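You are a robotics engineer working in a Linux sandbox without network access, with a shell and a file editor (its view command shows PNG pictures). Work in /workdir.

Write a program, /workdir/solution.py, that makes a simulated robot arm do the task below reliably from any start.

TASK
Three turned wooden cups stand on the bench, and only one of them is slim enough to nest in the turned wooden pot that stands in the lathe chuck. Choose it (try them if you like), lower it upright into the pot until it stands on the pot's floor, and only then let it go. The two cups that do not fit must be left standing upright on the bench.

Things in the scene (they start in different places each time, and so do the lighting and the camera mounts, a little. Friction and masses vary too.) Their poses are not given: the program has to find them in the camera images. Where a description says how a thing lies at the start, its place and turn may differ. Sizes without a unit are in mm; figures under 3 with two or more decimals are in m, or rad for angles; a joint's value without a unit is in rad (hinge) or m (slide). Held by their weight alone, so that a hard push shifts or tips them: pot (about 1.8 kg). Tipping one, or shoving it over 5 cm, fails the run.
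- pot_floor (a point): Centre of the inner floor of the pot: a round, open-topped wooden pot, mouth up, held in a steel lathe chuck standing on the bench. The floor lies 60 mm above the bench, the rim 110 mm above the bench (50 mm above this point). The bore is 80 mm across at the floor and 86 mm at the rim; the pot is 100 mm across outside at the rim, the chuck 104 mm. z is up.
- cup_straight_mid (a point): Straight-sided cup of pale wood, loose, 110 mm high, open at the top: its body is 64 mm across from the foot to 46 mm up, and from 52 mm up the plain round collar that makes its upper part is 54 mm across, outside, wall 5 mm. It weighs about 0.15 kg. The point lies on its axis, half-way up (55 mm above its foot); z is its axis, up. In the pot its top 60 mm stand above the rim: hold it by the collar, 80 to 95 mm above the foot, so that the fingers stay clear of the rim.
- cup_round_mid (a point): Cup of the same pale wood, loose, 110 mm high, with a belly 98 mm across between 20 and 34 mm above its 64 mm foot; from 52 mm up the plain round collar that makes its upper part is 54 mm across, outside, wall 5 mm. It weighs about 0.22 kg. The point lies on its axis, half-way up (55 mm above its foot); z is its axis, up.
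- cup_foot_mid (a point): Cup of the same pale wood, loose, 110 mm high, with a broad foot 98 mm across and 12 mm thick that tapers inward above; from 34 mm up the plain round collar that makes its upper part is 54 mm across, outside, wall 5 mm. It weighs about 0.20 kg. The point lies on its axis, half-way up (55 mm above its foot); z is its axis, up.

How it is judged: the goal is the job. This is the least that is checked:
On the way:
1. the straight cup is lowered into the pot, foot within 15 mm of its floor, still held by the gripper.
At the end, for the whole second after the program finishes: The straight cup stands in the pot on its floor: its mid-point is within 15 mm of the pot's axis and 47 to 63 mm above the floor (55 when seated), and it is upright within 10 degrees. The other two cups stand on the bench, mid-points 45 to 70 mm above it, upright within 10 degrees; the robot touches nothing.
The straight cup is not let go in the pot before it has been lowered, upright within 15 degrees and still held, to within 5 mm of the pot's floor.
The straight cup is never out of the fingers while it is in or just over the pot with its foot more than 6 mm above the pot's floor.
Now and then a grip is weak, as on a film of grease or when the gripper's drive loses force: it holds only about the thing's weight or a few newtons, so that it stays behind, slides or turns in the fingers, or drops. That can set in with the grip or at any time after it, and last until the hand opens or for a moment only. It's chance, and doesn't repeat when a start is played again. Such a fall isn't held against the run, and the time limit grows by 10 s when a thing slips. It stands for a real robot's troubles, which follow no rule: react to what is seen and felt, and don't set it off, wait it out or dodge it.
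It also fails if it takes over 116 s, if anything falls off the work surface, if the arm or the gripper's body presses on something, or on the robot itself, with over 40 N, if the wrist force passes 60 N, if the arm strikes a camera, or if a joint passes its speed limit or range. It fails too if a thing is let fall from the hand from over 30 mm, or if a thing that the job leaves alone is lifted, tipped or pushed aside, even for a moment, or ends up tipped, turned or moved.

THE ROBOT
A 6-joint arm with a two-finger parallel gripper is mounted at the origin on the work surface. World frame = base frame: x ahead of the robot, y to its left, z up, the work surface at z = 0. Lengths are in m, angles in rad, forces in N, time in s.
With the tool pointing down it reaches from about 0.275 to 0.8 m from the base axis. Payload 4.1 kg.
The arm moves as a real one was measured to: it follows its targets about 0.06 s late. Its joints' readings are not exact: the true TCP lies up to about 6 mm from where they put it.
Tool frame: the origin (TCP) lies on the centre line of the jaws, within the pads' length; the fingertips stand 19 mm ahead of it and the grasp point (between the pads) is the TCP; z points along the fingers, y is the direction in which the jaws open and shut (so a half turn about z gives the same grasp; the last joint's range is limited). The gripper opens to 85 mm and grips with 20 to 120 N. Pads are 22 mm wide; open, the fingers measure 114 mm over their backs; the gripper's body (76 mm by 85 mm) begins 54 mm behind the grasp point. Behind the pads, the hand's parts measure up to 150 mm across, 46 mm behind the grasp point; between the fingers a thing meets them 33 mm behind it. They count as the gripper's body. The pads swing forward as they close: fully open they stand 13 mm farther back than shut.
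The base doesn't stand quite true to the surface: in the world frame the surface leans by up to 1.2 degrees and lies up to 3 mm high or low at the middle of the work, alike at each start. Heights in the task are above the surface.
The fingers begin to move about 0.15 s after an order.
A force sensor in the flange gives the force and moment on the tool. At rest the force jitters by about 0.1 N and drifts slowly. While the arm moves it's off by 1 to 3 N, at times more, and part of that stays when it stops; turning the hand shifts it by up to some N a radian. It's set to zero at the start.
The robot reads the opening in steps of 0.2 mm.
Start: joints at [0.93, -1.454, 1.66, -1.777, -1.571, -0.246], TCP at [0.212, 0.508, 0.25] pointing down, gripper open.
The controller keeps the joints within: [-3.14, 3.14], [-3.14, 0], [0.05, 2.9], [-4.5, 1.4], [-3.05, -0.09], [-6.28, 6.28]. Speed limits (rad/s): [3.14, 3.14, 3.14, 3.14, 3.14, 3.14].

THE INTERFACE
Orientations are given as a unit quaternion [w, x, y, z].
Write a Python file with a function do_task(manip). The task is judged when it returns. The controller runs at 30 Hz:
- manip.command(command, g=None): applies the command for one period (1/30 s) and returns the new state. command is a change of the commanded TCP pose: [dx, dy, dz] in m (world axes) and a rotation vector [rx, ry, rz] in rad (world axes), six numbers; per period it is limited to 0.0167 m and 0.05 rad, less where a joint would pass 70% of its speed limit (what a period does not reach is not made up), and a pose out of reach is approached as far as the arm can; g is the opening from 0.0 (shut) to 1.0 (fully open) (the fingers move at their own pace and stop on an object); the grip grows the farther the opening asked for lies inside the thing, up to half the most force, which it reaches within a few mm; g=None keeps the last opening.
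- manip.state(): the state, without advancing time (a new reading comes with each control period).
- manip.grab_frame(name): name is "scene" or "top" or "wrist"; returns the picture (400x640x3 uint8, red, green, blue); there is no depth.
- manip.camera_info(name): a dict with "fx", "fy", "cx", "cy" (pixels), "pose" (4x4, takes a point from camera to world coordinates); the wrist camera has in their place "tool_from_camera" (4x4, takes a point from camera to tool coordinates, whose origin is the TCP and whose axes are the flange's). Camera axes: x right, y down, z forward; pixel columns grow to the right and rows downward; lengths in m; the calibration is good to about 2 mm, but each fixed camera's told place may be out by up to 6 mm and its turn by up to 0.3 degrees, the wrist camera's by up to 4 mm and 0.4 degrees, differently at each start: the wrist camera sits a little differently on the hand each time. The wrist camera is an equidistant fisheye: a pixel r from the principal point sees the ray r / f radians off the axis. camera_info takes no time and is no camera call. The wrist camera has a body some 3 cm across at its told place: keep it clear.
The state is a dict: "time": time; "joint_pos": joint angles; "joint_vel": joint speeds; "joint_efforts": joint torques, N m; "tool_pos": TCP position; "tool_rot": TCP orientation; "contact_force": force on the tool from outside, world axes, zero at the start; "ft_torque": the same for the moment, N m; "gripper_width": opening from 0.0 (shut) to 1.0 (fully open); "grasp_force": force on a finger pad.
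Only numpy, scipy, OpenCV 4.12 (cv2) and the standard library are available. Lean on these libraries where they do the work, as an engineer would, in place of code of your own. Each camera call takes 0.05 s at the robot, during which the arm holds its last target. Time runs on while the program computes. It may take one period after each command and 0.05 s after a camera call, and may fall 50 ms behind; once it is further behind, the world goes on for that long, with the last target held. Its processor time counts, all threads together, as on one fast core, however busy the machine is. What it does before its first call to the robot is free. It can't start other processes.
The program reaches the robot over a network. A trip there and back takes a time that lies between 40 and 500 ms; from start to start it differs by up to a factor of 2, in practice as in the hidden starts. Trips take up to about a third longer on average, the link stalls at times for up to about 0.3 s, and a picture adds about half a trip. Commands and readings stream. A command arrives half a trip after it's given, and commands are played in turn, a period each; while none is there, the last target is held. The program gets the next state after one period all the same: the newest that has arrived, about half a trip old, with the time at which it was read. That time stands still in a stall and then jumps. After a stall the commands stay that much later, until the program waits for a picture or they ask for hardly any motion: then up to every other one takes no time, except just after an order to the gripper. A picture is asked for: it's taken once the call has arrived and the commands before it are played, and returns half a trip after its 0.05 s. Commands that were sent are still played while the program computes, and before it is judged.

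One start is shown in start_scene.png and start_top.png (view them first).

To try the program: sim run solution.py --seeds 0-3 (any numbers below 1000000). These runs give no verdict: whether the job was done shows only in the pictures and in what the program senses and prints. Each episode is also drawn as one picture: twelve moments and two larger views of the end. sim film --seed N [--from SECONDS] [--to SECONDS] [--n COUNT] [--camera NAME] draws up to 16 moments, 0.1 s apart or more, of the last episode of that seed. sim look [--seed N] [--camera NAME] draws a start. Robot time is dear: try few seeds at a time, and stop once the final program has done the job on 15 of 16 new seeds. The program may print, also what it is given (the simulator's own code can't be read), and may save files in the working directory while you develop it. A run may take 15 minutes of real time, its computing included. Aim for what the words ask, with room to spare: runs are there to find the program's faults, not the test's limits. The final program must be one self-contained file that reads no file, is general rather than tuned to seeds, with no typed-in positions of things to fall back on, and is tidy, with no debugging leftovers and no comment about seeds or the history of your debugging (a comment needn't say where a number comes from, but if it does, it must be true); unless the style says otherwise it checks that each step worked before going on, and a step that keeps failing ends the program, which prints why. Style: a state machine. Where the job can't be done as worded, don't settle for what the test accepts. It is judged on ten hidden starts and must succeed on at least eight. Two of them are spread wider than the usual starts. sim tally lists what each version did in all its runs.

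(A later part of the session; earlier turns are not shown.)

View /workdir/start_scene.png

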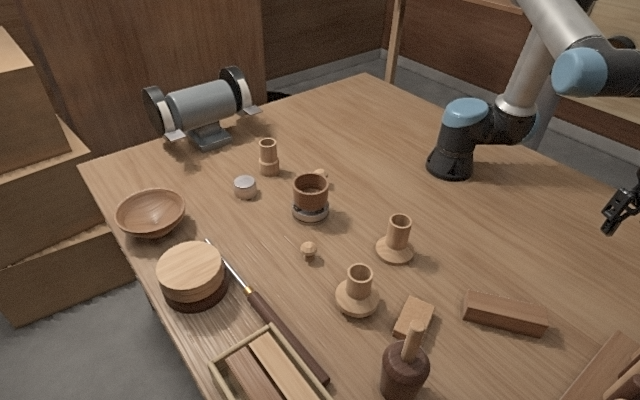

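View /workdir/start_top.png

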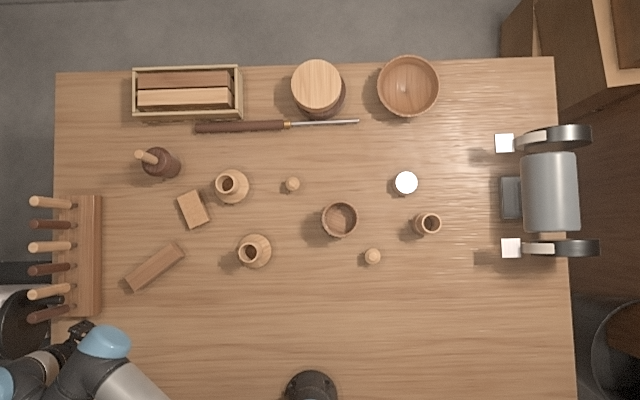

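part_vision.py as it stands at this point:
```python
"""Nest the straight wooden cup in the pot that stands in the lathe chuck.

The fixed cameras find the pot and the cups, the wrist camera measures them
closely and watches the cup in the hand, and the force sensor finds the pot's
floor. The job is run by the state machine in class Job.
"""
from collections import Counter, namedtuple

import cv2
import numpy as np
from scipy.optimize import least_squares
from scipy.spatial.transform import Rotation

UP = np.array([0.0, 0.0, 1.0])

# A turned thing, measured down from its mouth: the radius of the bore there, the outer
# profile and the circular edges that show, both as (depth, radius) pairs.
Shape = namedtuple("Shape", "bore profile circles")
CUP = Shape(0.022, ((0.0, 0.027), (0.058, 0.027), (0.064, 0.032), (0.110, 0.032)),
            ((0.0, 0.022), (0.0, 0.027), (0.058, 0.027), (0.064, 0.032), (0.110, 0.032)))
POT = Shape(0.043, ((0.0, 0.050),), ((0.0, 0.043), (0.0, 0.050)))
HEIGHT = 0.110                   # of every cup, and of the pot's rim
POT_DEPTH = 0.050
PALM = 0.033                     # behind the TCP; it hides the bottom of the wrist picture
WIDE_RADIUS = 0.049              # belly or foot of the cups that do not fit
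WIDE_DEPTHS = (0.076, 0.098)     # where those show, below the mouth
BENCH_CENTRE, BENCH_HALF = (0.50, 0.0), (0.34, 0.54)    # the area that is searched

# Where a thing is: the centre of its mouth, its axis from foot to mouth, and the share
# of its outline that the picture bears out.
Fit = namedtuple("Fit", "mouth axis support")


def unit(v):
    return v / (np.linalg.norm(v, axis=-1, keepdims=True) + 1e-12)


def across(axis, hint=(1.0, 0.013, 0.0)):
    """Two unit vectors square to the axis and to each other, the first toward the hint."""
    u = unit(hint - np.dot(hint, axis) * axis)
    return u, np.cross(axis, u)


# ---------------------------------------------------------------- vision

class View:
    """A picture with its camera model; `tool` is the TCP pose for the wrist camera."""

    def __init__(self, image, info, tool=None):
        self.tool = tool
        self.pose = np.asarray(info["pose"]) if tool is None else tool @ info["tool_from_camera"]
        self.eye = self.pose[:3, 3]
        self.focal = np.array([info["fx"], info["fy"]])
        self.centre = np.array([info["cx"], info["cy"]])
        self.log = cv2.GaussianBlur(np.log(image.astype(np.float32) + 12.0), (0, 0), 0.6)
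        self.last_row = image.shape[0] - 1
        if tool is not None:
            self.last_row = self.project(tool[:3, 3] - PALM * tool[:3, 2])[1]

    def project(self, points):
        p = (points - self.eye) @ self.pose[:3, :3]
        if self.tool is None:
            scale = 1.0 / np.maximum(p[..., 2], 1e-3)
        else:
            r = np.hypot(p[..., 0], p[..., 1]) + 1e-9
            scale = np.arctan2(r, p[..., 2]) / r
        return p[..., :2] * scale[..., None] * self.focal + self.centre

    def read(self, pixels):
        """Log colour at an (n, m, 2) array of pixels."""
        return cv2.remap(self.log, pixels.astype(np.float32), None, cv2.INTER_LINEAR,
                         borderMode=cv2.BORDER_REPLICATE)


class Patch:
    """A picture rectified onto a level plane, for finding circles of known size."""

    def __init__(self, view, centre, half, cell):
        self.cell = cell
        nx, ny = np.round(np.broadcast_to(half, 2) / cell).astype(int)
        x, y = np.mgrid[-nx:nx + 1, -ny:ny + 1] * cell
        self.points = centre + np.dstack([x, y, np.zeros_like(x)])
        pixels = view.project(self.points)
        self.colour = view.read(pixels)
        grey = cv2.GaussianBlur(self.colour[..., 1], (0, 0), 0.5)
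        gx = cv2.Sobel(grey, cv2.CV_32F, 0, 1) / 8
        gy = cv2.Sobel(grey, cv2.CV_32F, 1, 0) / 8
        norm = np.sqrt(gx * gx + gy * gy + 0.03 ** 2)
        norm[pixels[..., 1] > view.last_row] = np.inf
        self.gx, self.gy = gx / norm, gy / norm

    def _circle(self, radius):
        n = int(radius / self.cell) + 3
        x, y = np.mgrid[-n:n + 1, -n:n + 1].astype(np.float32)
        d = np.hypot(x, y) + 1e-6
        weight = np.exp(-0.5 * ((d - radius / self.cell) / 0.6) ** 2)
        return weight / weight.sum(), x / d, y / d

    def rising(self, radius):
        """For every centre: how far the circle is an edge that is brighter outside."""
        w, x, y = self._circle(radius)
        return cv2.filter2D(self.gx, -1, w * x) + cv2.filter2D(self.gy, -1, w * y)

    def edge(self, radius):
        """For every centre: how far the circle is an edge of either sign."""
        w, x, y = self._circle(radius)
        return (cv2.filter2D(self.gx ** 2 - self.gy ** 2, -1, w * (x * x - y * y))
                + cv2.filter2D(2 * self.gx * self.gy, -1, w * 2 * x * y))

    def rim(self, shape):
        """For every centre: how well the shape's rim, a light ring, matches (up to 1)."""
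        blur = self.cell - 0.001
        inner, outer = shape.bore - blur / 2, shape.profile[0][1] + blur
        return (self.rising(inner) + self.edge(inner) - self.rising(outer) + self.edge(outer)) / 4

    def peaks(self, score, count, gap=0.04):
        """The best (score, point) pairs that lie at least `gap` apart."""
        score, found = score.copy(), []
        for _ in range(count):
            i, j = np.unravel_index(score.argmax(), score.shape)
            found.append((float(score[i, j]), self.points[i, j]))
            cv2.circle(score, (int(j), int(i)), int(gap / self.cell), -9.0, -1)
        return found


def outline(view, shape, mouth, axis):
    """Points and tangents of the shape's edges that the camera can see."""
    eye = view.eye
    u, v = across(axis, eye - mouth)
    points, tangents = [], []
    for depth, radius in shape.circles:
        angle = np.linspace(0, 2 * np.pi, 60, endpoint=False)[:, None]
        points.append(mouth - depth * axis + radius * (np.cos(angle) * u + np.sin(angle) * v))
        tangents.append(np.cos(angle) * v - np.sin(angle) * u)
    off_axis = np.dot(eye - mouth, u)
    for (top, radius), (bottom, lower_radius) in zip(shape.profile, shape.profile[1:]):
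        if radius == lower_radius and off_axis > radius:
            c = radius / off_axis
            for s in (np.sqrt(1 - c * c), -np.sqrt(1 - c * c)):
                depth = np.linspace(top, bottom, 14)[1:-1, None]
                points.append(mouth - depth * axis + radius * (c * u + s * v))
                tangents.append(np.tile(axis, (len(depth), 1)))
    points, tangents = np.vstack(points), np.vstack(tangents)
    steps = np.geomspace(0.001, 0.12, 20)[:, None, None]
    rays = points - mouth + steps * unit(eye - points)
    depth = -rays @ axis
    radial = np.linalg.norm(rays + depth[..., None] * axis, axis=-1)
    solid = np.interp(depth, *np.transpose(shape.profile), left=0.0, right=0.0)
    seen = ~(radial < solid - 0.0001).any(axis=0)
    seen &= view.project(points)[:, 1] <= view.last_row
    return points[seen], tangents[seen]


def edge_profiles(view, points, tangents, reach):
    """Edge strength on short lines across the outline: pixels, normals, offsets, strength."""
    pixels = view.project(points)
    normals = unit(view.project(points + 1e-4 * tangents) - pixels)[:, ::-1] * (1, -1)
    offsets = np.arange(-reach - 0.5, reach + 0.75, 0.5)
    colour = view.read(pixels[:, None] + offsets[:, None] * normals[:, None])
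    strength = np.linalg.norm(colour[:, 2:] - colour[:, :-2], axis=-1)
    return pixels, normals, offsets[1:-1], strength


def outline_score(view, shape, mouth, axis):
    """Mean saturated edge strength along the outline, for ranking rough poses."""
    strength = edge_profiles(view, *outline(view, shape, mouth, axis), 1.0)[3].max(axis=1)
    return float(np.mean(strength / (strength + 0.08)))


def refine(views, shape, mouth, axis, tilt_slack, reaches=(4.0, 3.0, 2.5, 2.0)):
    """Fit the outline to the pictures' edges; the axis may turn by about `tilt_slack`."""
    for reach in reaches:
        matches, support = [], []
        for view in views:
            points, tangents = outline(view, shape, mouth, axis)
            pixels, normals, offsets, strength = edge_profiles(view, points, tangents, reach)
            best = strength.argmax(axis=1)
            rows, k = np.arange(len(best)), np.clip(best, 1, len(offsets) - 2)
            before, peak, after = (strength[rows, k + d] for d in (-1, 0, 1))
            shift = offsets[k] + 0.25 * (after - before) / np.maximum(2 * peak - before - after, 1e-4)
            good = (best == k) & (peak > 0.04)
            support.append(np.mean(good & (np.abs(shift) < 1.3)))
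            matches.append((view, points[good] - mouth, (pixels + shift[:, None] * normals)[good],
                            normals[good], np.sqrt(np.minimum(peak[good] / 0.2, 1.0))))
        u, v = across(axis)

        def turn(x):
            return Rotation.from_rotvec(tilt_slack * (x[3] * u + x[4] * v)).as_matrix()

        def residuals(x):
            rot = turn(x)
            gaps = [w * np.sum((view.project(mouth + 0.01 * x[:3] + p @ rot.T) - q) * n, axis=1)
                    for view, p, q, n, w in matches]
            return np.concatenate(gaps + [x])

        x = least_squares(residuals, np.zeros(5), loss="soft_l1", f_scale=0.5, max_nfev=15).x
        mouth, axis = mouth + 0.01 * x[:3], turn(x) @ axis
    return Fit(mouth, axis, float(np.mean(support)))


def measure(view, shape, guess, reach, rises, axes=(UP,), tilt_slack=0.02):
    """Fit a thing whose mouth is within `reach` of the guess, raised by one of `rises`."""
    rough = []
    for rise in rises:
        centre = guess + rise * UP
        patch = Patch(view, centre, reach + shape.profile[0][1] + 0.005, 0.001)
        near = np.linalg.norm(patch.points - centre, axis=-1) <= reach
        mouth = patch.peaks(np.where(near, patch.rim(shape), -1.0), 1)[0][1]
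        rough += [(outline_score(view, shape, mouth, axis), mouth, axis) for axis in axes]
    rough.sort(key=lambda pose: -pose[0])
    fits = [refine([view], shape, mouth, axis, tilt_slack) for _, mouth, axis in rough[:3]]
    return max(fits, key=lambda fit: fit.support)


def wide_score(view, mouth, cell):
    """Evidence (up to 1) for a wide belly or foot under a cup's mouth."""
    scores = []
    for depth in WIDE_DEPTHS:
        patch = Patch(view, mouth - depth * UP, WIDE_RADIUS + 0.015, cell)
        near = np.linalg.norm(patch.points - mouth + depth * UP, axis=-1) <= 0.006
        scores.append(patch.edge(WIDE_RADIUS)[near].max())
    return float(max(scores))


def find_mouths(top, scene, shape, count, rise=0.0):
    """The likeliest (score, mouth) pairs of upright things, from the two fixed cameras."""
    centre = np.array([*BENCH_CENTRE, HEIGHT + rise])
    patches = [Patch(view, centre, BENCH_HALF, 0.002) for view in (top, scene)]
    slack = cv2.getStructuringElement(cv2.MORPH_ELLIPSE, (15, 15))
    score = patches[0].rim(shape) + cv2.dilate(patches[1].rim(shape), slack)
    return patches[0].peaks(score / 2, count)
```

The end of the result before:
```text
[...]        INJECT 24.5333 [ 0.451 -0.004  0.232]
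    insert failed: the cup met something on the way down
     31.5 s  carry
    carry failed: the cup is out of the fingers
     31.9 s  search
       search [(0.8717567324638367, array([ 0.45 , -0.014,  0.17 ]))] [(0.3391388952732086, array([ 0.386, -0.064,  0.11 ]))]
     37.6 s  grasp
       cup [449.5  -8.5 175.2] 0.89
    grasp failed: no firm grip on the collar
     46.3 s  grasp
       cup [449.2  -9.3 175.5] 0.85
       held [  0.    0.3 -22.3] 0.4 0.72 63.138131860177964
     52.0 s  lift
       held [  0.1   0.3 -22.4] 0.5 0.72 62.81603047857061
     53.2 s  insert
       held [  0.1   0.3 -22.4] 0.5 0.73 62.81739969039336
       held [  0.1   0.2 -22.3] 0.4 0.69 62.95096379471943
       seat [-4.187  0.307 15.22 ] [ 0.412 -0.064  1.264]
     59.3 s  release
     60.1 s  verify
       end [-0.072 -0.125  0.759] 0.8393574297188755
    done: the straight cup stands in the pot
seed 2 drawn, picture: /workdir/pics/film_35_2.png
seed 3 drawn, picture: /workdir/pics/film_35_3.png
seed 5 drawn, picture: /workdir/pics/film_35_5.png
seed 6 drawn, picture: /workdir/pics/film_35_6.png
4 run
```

```bash
cd /workdir; cat > lg.py <<'E'
import pickle,sys,numpy as np
d=pickle.load(open(f'data/r{sys.argv[1]}.pkl','rb'));a,b=map(float,sys.argv[2:4]);k=int(sys.argv[4])
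L=[x for x in d['log'] if a<=x[2]['time']<=b]
for c,g,s in L[::k]: print(f"{s['time']:.2f} g{(g or 0)*85:.0f} w{s['gripper_width']*85:.1f} f{s['grasp_force']:.1f} z{s['tool_pos'][2]*1e3:.1f}",s['contact_force'].round(1))
E
python3 lg.py 4521598 16 19 3; echo; python3 lg.py 4812056 44 54 7; echo; python3 lg.py 4812056 57.5 60 4; echo;  python3 lg.py 4499778 43.5 46 4; sim film --seed 2 --from 26.9 --to 31 --n 16
```

View /workdir/pics/film_35_2.png

```text
16.02 g85 w85.0 f0.0 z148.5 [-0.7  1.4  0.7]
16.12 g85 w85.0 f0.0 z137.8 [-1.   2.1 -0.1]
16.21 g85 w85.0 f0.0 z129.8 [-0.5  1.9 -0.2]
16.32 g85 w85.0 f0.0 z119.9 [-0.9  2.2  0.5]
16.41 g85 w85.0 f0.0 z112.2 [-0.5  1.9  0.1]
16.52 g85 w85.0 f0.0 z104.2 [-0.8  1.5  0.2]
16.62 g85 w85.0 f0.0 z98.1 [-1.4  2.4 -0.3]
16.70 g85 w85.0 f0.0 z93.9 [-1.2  2.   0.2]
16.82 g85 w85.0 f0.0 z89.8 [-1.3  1.7  0.2]
16.92 g85 w85.0 f0.0 z88.0 [-0.7  1.6  0.5]
17.02 g85 w85.0 f0.0 z87.6 [-0.7  1.9  0.3]
17.12 g47 w85.0 f0.0 z87.6 [-0.8  2.1  0.2]
17.21 g47 w85.0 f0.0 z87.7 [-1.   1.9  0.2]
17.32 g47 w85.0 f0.0 z87.7 [-1.   1.9  0.1]
17.43 g47 w85.0 f0.0 z87.7 [-1.1  1.8  0.1]
17.52 g47 w77.4 f0.0 z87.7 [-0.9  1.9  0.4]
17.62 g47 w63.6 f0.0 z87.7 [-1.   1.9  0.2]
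17.72 g47 w52.6 f61.6 z88.1 [0.4 1.3 4.5]
17.82 g47 w52.6 f61.9 z88.1 [-0.4  1.9  4.9]
17.93 g47 w51.8 f60.4 z87.9 [-1.9  1.7  3.4]
18.01 g47 w52.2 f18.3 z87.8 [-1.4  1.8  1.4]
18.12 g85 w52.2 f16.4 z87.8 [-1.1  1.7  1.5]
18.22 g85 w52.2 f16.4 z87.8 [-1.3  2.   1.5]
18.32 g85 w52.2 f16.4 z87.7 [-1.1  1.8  1.3]
18.42 g85 w52.2 f16.4 z87.8 [-1.4  1.5  1.5]
18.52 g85 w55.6 f0.0 z87.7 [-0.8  2.2  0.2]
18.62 g85 w69.8 f0.0 z87.7 [-0.9  1.9  0.1]
18.72 g85 w83.1 f0.0 z87.7 [-0.7  2.1  0. ]
18.82 g85 w85.0 f0.0 z87.7 [-0.6  2.1  0.1]
18.92 g85 w85.0 f0.0 z87.7 [-0.8  2.1  0.3]
18.97 g85 w85.0 f0.0 z87.7 [-0.6  2.3  0.1]
18.97 g85 w85.0 f0.0 z87.7 [-0.6  2.3  0.1]

44.00 g85 w85.0 f0.0 z244.9 [-1.3 -0.2  0.3]
44.23 g85 w85.0 f0.0 z223.8 [-1.3  0.  -0.1]
44.45 g85 w85.0 f0.0 z202.4 [-1.4 -0.2  0.3]
44.70 g85 w85.0 f0.0 z179.2 [-1.1 -0.2 -0.6]
44.93 g85 w85.0 f0.0 z162.5 [-1.3 -0.  -0.2]
45.15 g85 w85.0 f0.0 z153.6 [-0.8  0.  -1. ]
45.40 g47 w85.0 f0.0 z151.8 [-1.   0.4 -0.1]
45.63 g47 w85.0 f0.0 z151.8 [-0.9  0.5 -0.2]
45.87 g47 w72.8 f0.0 z151.8 [-0.9  0.3 -0.1]
46.11 g47 w53.2 f62.3 z152.2 [-0.2  0.4  2.9]
46.33 g47 w53.2 f62.3 z152.2 [-0.2  0.3  3.1]
47.23 g47 w52.2 f11.8 z151.9 [-1.3  0.1  0.7]
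47.46 g47 w52.2 f10.1 z156.2 [-1.2  0.7 -1.8]
47.68 g47 w52.1 f11.6 z170.0 [-1.  -0.1 -1. ]
48.58 g47 w52.1 f11.9 z170.0 [-0.6  0.1  0.6]
49.26 g47 w52.1 f11.9 z170.0 [-0.6 -0.   0.5]
49.51 g47 w52.1 f11.9 z170.0 [-0.6  0.1  0.8]
49.73 g47 w52.1 f11.9 z169.9 [-1.1  0.7  0.6]
49.98 g47 w52.1 f12.0 z169.7 [-1.2  0.7  0.4]
50.21 g47 w52.1 f12.4 z168.8 [-0.7  0.5  0.8]
50.43 g47 w52.1 f12.7 z168.1 [-0.7  0.5  1.2]
50.68 g47 w52.1 f11.8 z167.7 [-0.5  0.6  1. ]
50.90 g47 w52.1 f11.8 z166.7 [-0.7  0.6  0.9]
51.15 g47 w52.1 f11.8 z166.2 [-0.9  0.5  1.1]
51.37 g47 w52.1 f11.8 z165.6 [-0.6  0.4  0.9]
51.61 g47 w52.1 f11.8 z164.6 [-0.4  0.6  0.4]
51.84 g47 w52.1 f11.8 z164.3 [-0.6  0.7  0.8]
52.08 g47 w52.2 f11.8 z163.7 [-0.6  0.4  0.5]
52.32 g47 w52.2 f11.8 z163.7 [-0.6  0.7  0.8]
53.00 g85 w52.2 f11.8 z163.7 [-0.6  0.5  0.6]
53.25 g85 w52.2 f11.8 z163.7 [-0.5  0.6  0.6]
53.48 g85 w75.4 f0.0 z163.6 [-1.1  0.3 -0.3]
53.70 g85 w85.0 f0.0 z163.6 [-1.   0.4 -0.3]
53.94 g85 w85.0 f0.0 z163.6 [-1.   0.2 -0.3]

57.52 g85 w85.0 f0.0 z199.5 [-1.1 -0.2 -0.4]
57.65 g85 w85.0 f0.0 z187.8 [-1.1 -0.2 -0.9]
57.79 g85 w85.0 f0.0 z175.7 [-1.1  0.7  0.1]
57.92 g85 w85.0 f0.0 z166.2 [-0.6  0.6  0.2]
58.05 g85 w85.0 f0.0 z159.2 [-1.5  0.2 -0.9]
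58.19 g85 w85.0 f0.0 z154.0 [-1.4  0.6 -0.2]
58.33 g85 w85.0 f0.0 z151.9 [-1.   0.4 -0.1]
58.46 g47 w85.0 f0.0 z151.9 [-1.   0.5 -0.1]
58.58 g47 w85.0 f0.0 z151.9 [-1.1  0.2  0.1]
58.73 g47 w85.0 f0.0 z151.9 [-1.2  0.4 -0.1]
58.86 g47 w81.6 f0.0 z151.9 [-1.   0.5 -0.1]
58.99 g47 w63.6 f0.0 z151.9 [-1.3  0.4 -0. ]
59.12 g47 w51.6 f63.4 z152.1 [-0.2  0.4  1.8]
59.26 g47 w51.6 f63.2 z152.1 [-0.2  0.6  1.8]
59.39 g47 w52.2 f4.6 z151.9 [-0.4  0.6 -0.3]
59.52 g85 w52.2 f4.0 z151.9 [-0.7  0.6 -0.2]
59.66 g85 w52.2 f4.0 z151.9 [-0.3  0.5 -0.1]
59.79 g85 w52.2 f4.0 z151.9 [-0.4  0.6 -0.1]
59.92 g85 w60.5 f0.0 z151.9 [-0.8  0.7 -0.2]

43.51 g85 w85.0 f0.0 z208.1 [-5.1 -2.6 -0.1]
43.59 g85 w85.0 f0.0 z199.9 [-5.1 -2.3 -0.1]
43.77 g85 w85.0 f0.0 z183.2 [-4.7 -2.  -0.6]
43.91 g85 w85.0 f0.0 z180.3 [-5.5 -2.1  0.6]
44.03 g85 w85.0 f0.0 z173.3 [-5.1 -2.7  0. ]
44.17 g85 w85.0 f0.0 z163.8 [-4.5 -3.   0.6]
44.31 g85 w85.0 f0.0 z157.6 [-5.4 -2.3 -0.5]
44.44 g85 w85.0 f0.0 z154.0 [-5.1 -2.1  0.1]
44.58 g85 w85.0 f0.0 z153.2 [-5.2 -2.3  0.3]
44.71 g47 w85.0 f0.0 z153.2 [-5.2 -2.5  0.4]
44.83 g47 w85.0 f0.0 z153.2 [-5.1 -2.5  0.4]
44.98 g47 w85.0 f0.0 z153.2 [-5.1 -2.5  0.3]
45.10 g47 w74.0 f0.0 z153.2 [-5.1 -2.2  0.3]
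45.24 g47 w53.9 f5.6 z153.2 [-4.8  1.3  5.5]
45.38 g47 w52.6 f61.6 z153.6 [-5.2 -2.7  5.8]
45.51 g47 w52.2 f14.5 z153.4 [-5.1 -2.   0.4]
45.64 g85 w52.4 f2.3 z153.2 [-5.1 -2.4  0.3]
45.77 g85 w52.4 f2.3 z153.2 [-5.2 -2.4  0.1]
45.91 g85 w52.4 f2.3 z153.2 [-5.2 -2.4  0.3]
picture: /workdir/pics/part_0_2.png
```

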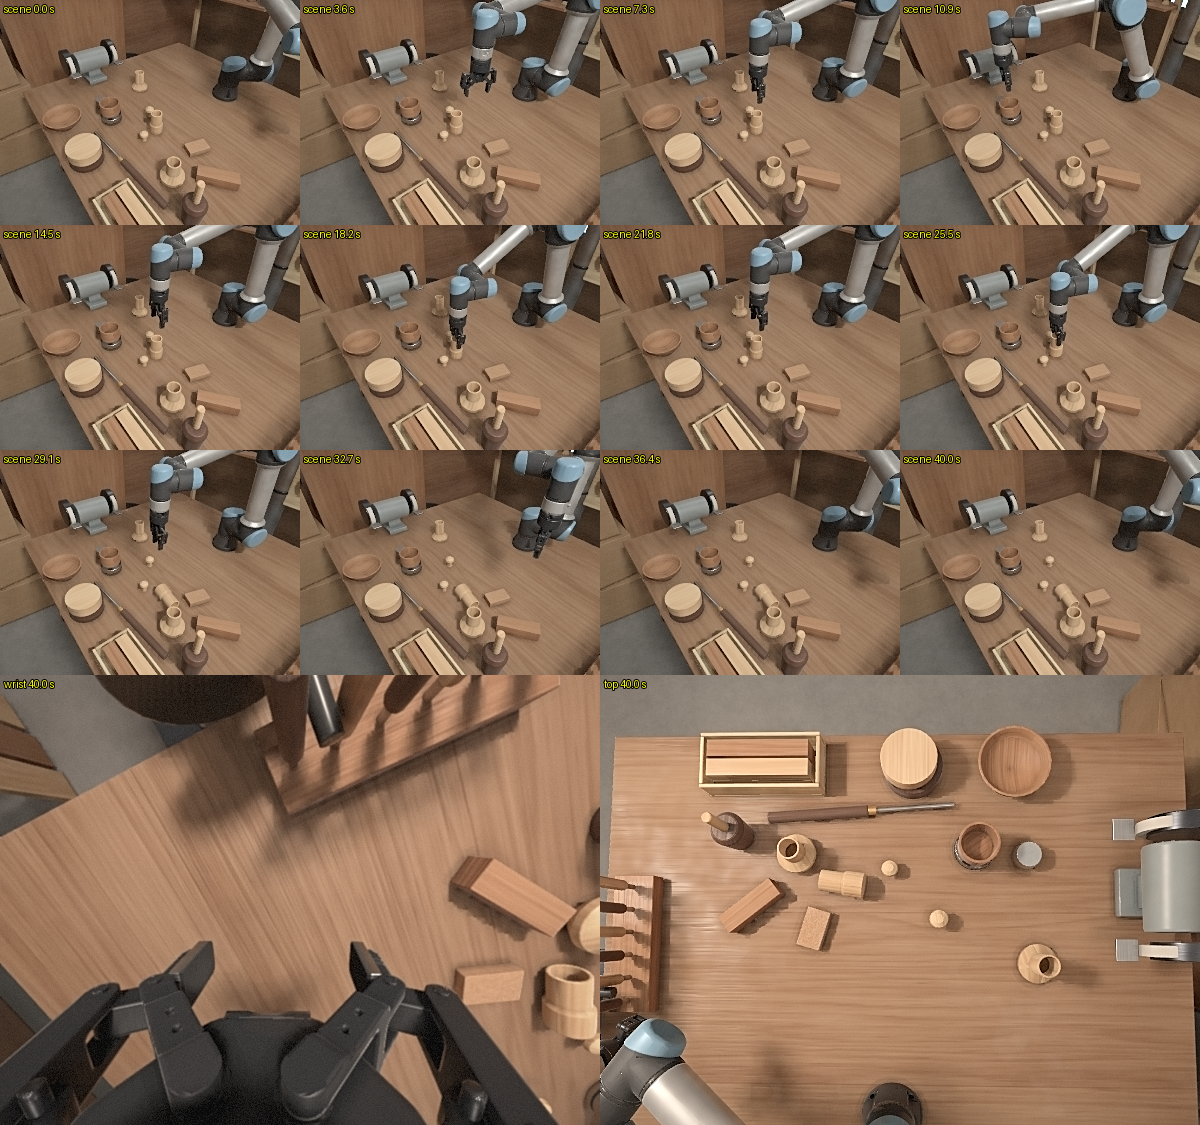

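```bash
cd /workdir; cat >> part_vision.py <<'E'


def changed_places(before, now, count):
    """Middles of the cup-sized places at which the bench has become paler."""
    centre = np.array([*BENCH_CENTRE, BODY_RADIUS])
    old, new = (Patch(view, centre, BENCH_HALF, 0.003) for view in (before, now))
    change = new.colour - old.colour
    change -= np.median(change, axis=(0, 1))
    paler = np.clip(change[..., 1] + 3 * (change[..., 1] - change[..., 0]), 0.0, 0.2)
    return [point for _, point in new.peaks(cv2.GaussianBlur(paler, (0, 0), 7), count, 0.08)]


def measure_lying(view, middle, headings, reach):
    """Fit the straight cup lying on its side, its middle within `reach` of the guess."""
    grey = cv2.GaussianBlur(view.log[..., 1], (0, 0), 0.8)
    gradient = np.dstack([cv2.Sobel(grey, cv2.CV_32F, 1, 0), cv2.Sobel(grey, cv2.CV_32F, 0, 1)]) / 8
    x, y = np.meshgrid(*2 * [np.arange(-reach, reach + 1e-6, 0.002)])
    shifts = np.column_stack([x.ravel(), y.ravel(), np.zeros(x.size)])
    rough = []
    for heading in headings:
        axis = np.array([np.cos(heading), np.sin(heading), 0.0])
        mouth = middle + HEIGHT / 2 * axis
        points, tangents = (part[::2] for part in outline(view, CUP, mouth, axis))
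        normals = edge_profiles(view, points, tangents, 0.5)[1]
        pixels = view.project(points + shifts[:, None]).astype(np.float32)
        strength = np.abs(np.sum(cv2.remap(gradient, pixels, None, cv2.INTER_LINEAR) * normals, axis=-1))
        score = np.mean(strength / (strength + 0.03), axis=1)
        rough.append((score.max(), mouth + shifts[score.argmax()], axis))
    rough.sort(key=lambda pose: -pose[0])
    fits = [refine([view], CUP, mouth, axis, 0.1) for _, mouth, axis in rough[:4]]
    return max(fits, key=lambda fit: fit.support)
E
sed -i 's/^POT_DEPTH = 0.050/POT_DEPTH = 0.050\nBODY_RADIUS = 0.032              # of the straight cup/; s/BENCH_CENTRE, BENCH_HALF = (0.50, 0.0), (0.34, 0.54) /BENCH_CENTRE, BENCH_HALF = (0.42, 0.0), (0.42, 0.54) /' part_vision.py
cat > t4.py <<'E'
from part_vision import *
import pickle,time,sys
np.set_printoptions(precision=3,suppress=True)
d=pickle.load(open(f'data/r{sys.argv[1]}.pkl','rb'))
T=[p for p in d['pics'] if p[0]=='top'];a,b=View(T[0][1],d['info']['top']),View(T[-1][1],d['info']['top'])
o=cv2.resize(T[-1][1][...,::-1],None,fx=3,fy=3,interpolation=cv2.INTER_CUBIC)
for p in changed_places(a,b,3):
    t=time.time();f=measure_lying(b,p,np.radians(np.arange(0,360,10)),.024);print(p,f,outline_score(b,CUP,f.mouth,f.axis),time.time()-t)
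    for q in b.project(outline(b,CUP,f.mouth,f.axis)[0]): cv2.circle(o,(int(q[0]*3+1.5),int(q[1]*3+1.5)),1,(0,255,0),-1)
cv2.imwrite('z.png',o[300:1100,400:1500])
E
python3 t4.py 4521598
```

View /workdir/z.png

```text
[ 0.516 -0.063  0.032] Fit(mouth=array([ 0.466, -0.089,  0.165]), axis=array([-0.993,  0.12 , -0.01 ]), support=0.5475285171102662) 0.4516954720020294 0.6742796897888184
[0.579 0.126 0.032] Fit(mouth=array([0.569, 0.068, 0.055]), axis=array([-0.198, -0.972, -0.127]), support=0.7414448669201521) 0.6427649855613708 0.6786348819732666
[0.54  0.012 0.032] Fit(mouth=array([ 0.587, -0.022, -0.068]), axis=array([ 0.183, -0.966, -0.182]), support=0.542713567839196) 0.6285903453826904 0.6418154239654541
```

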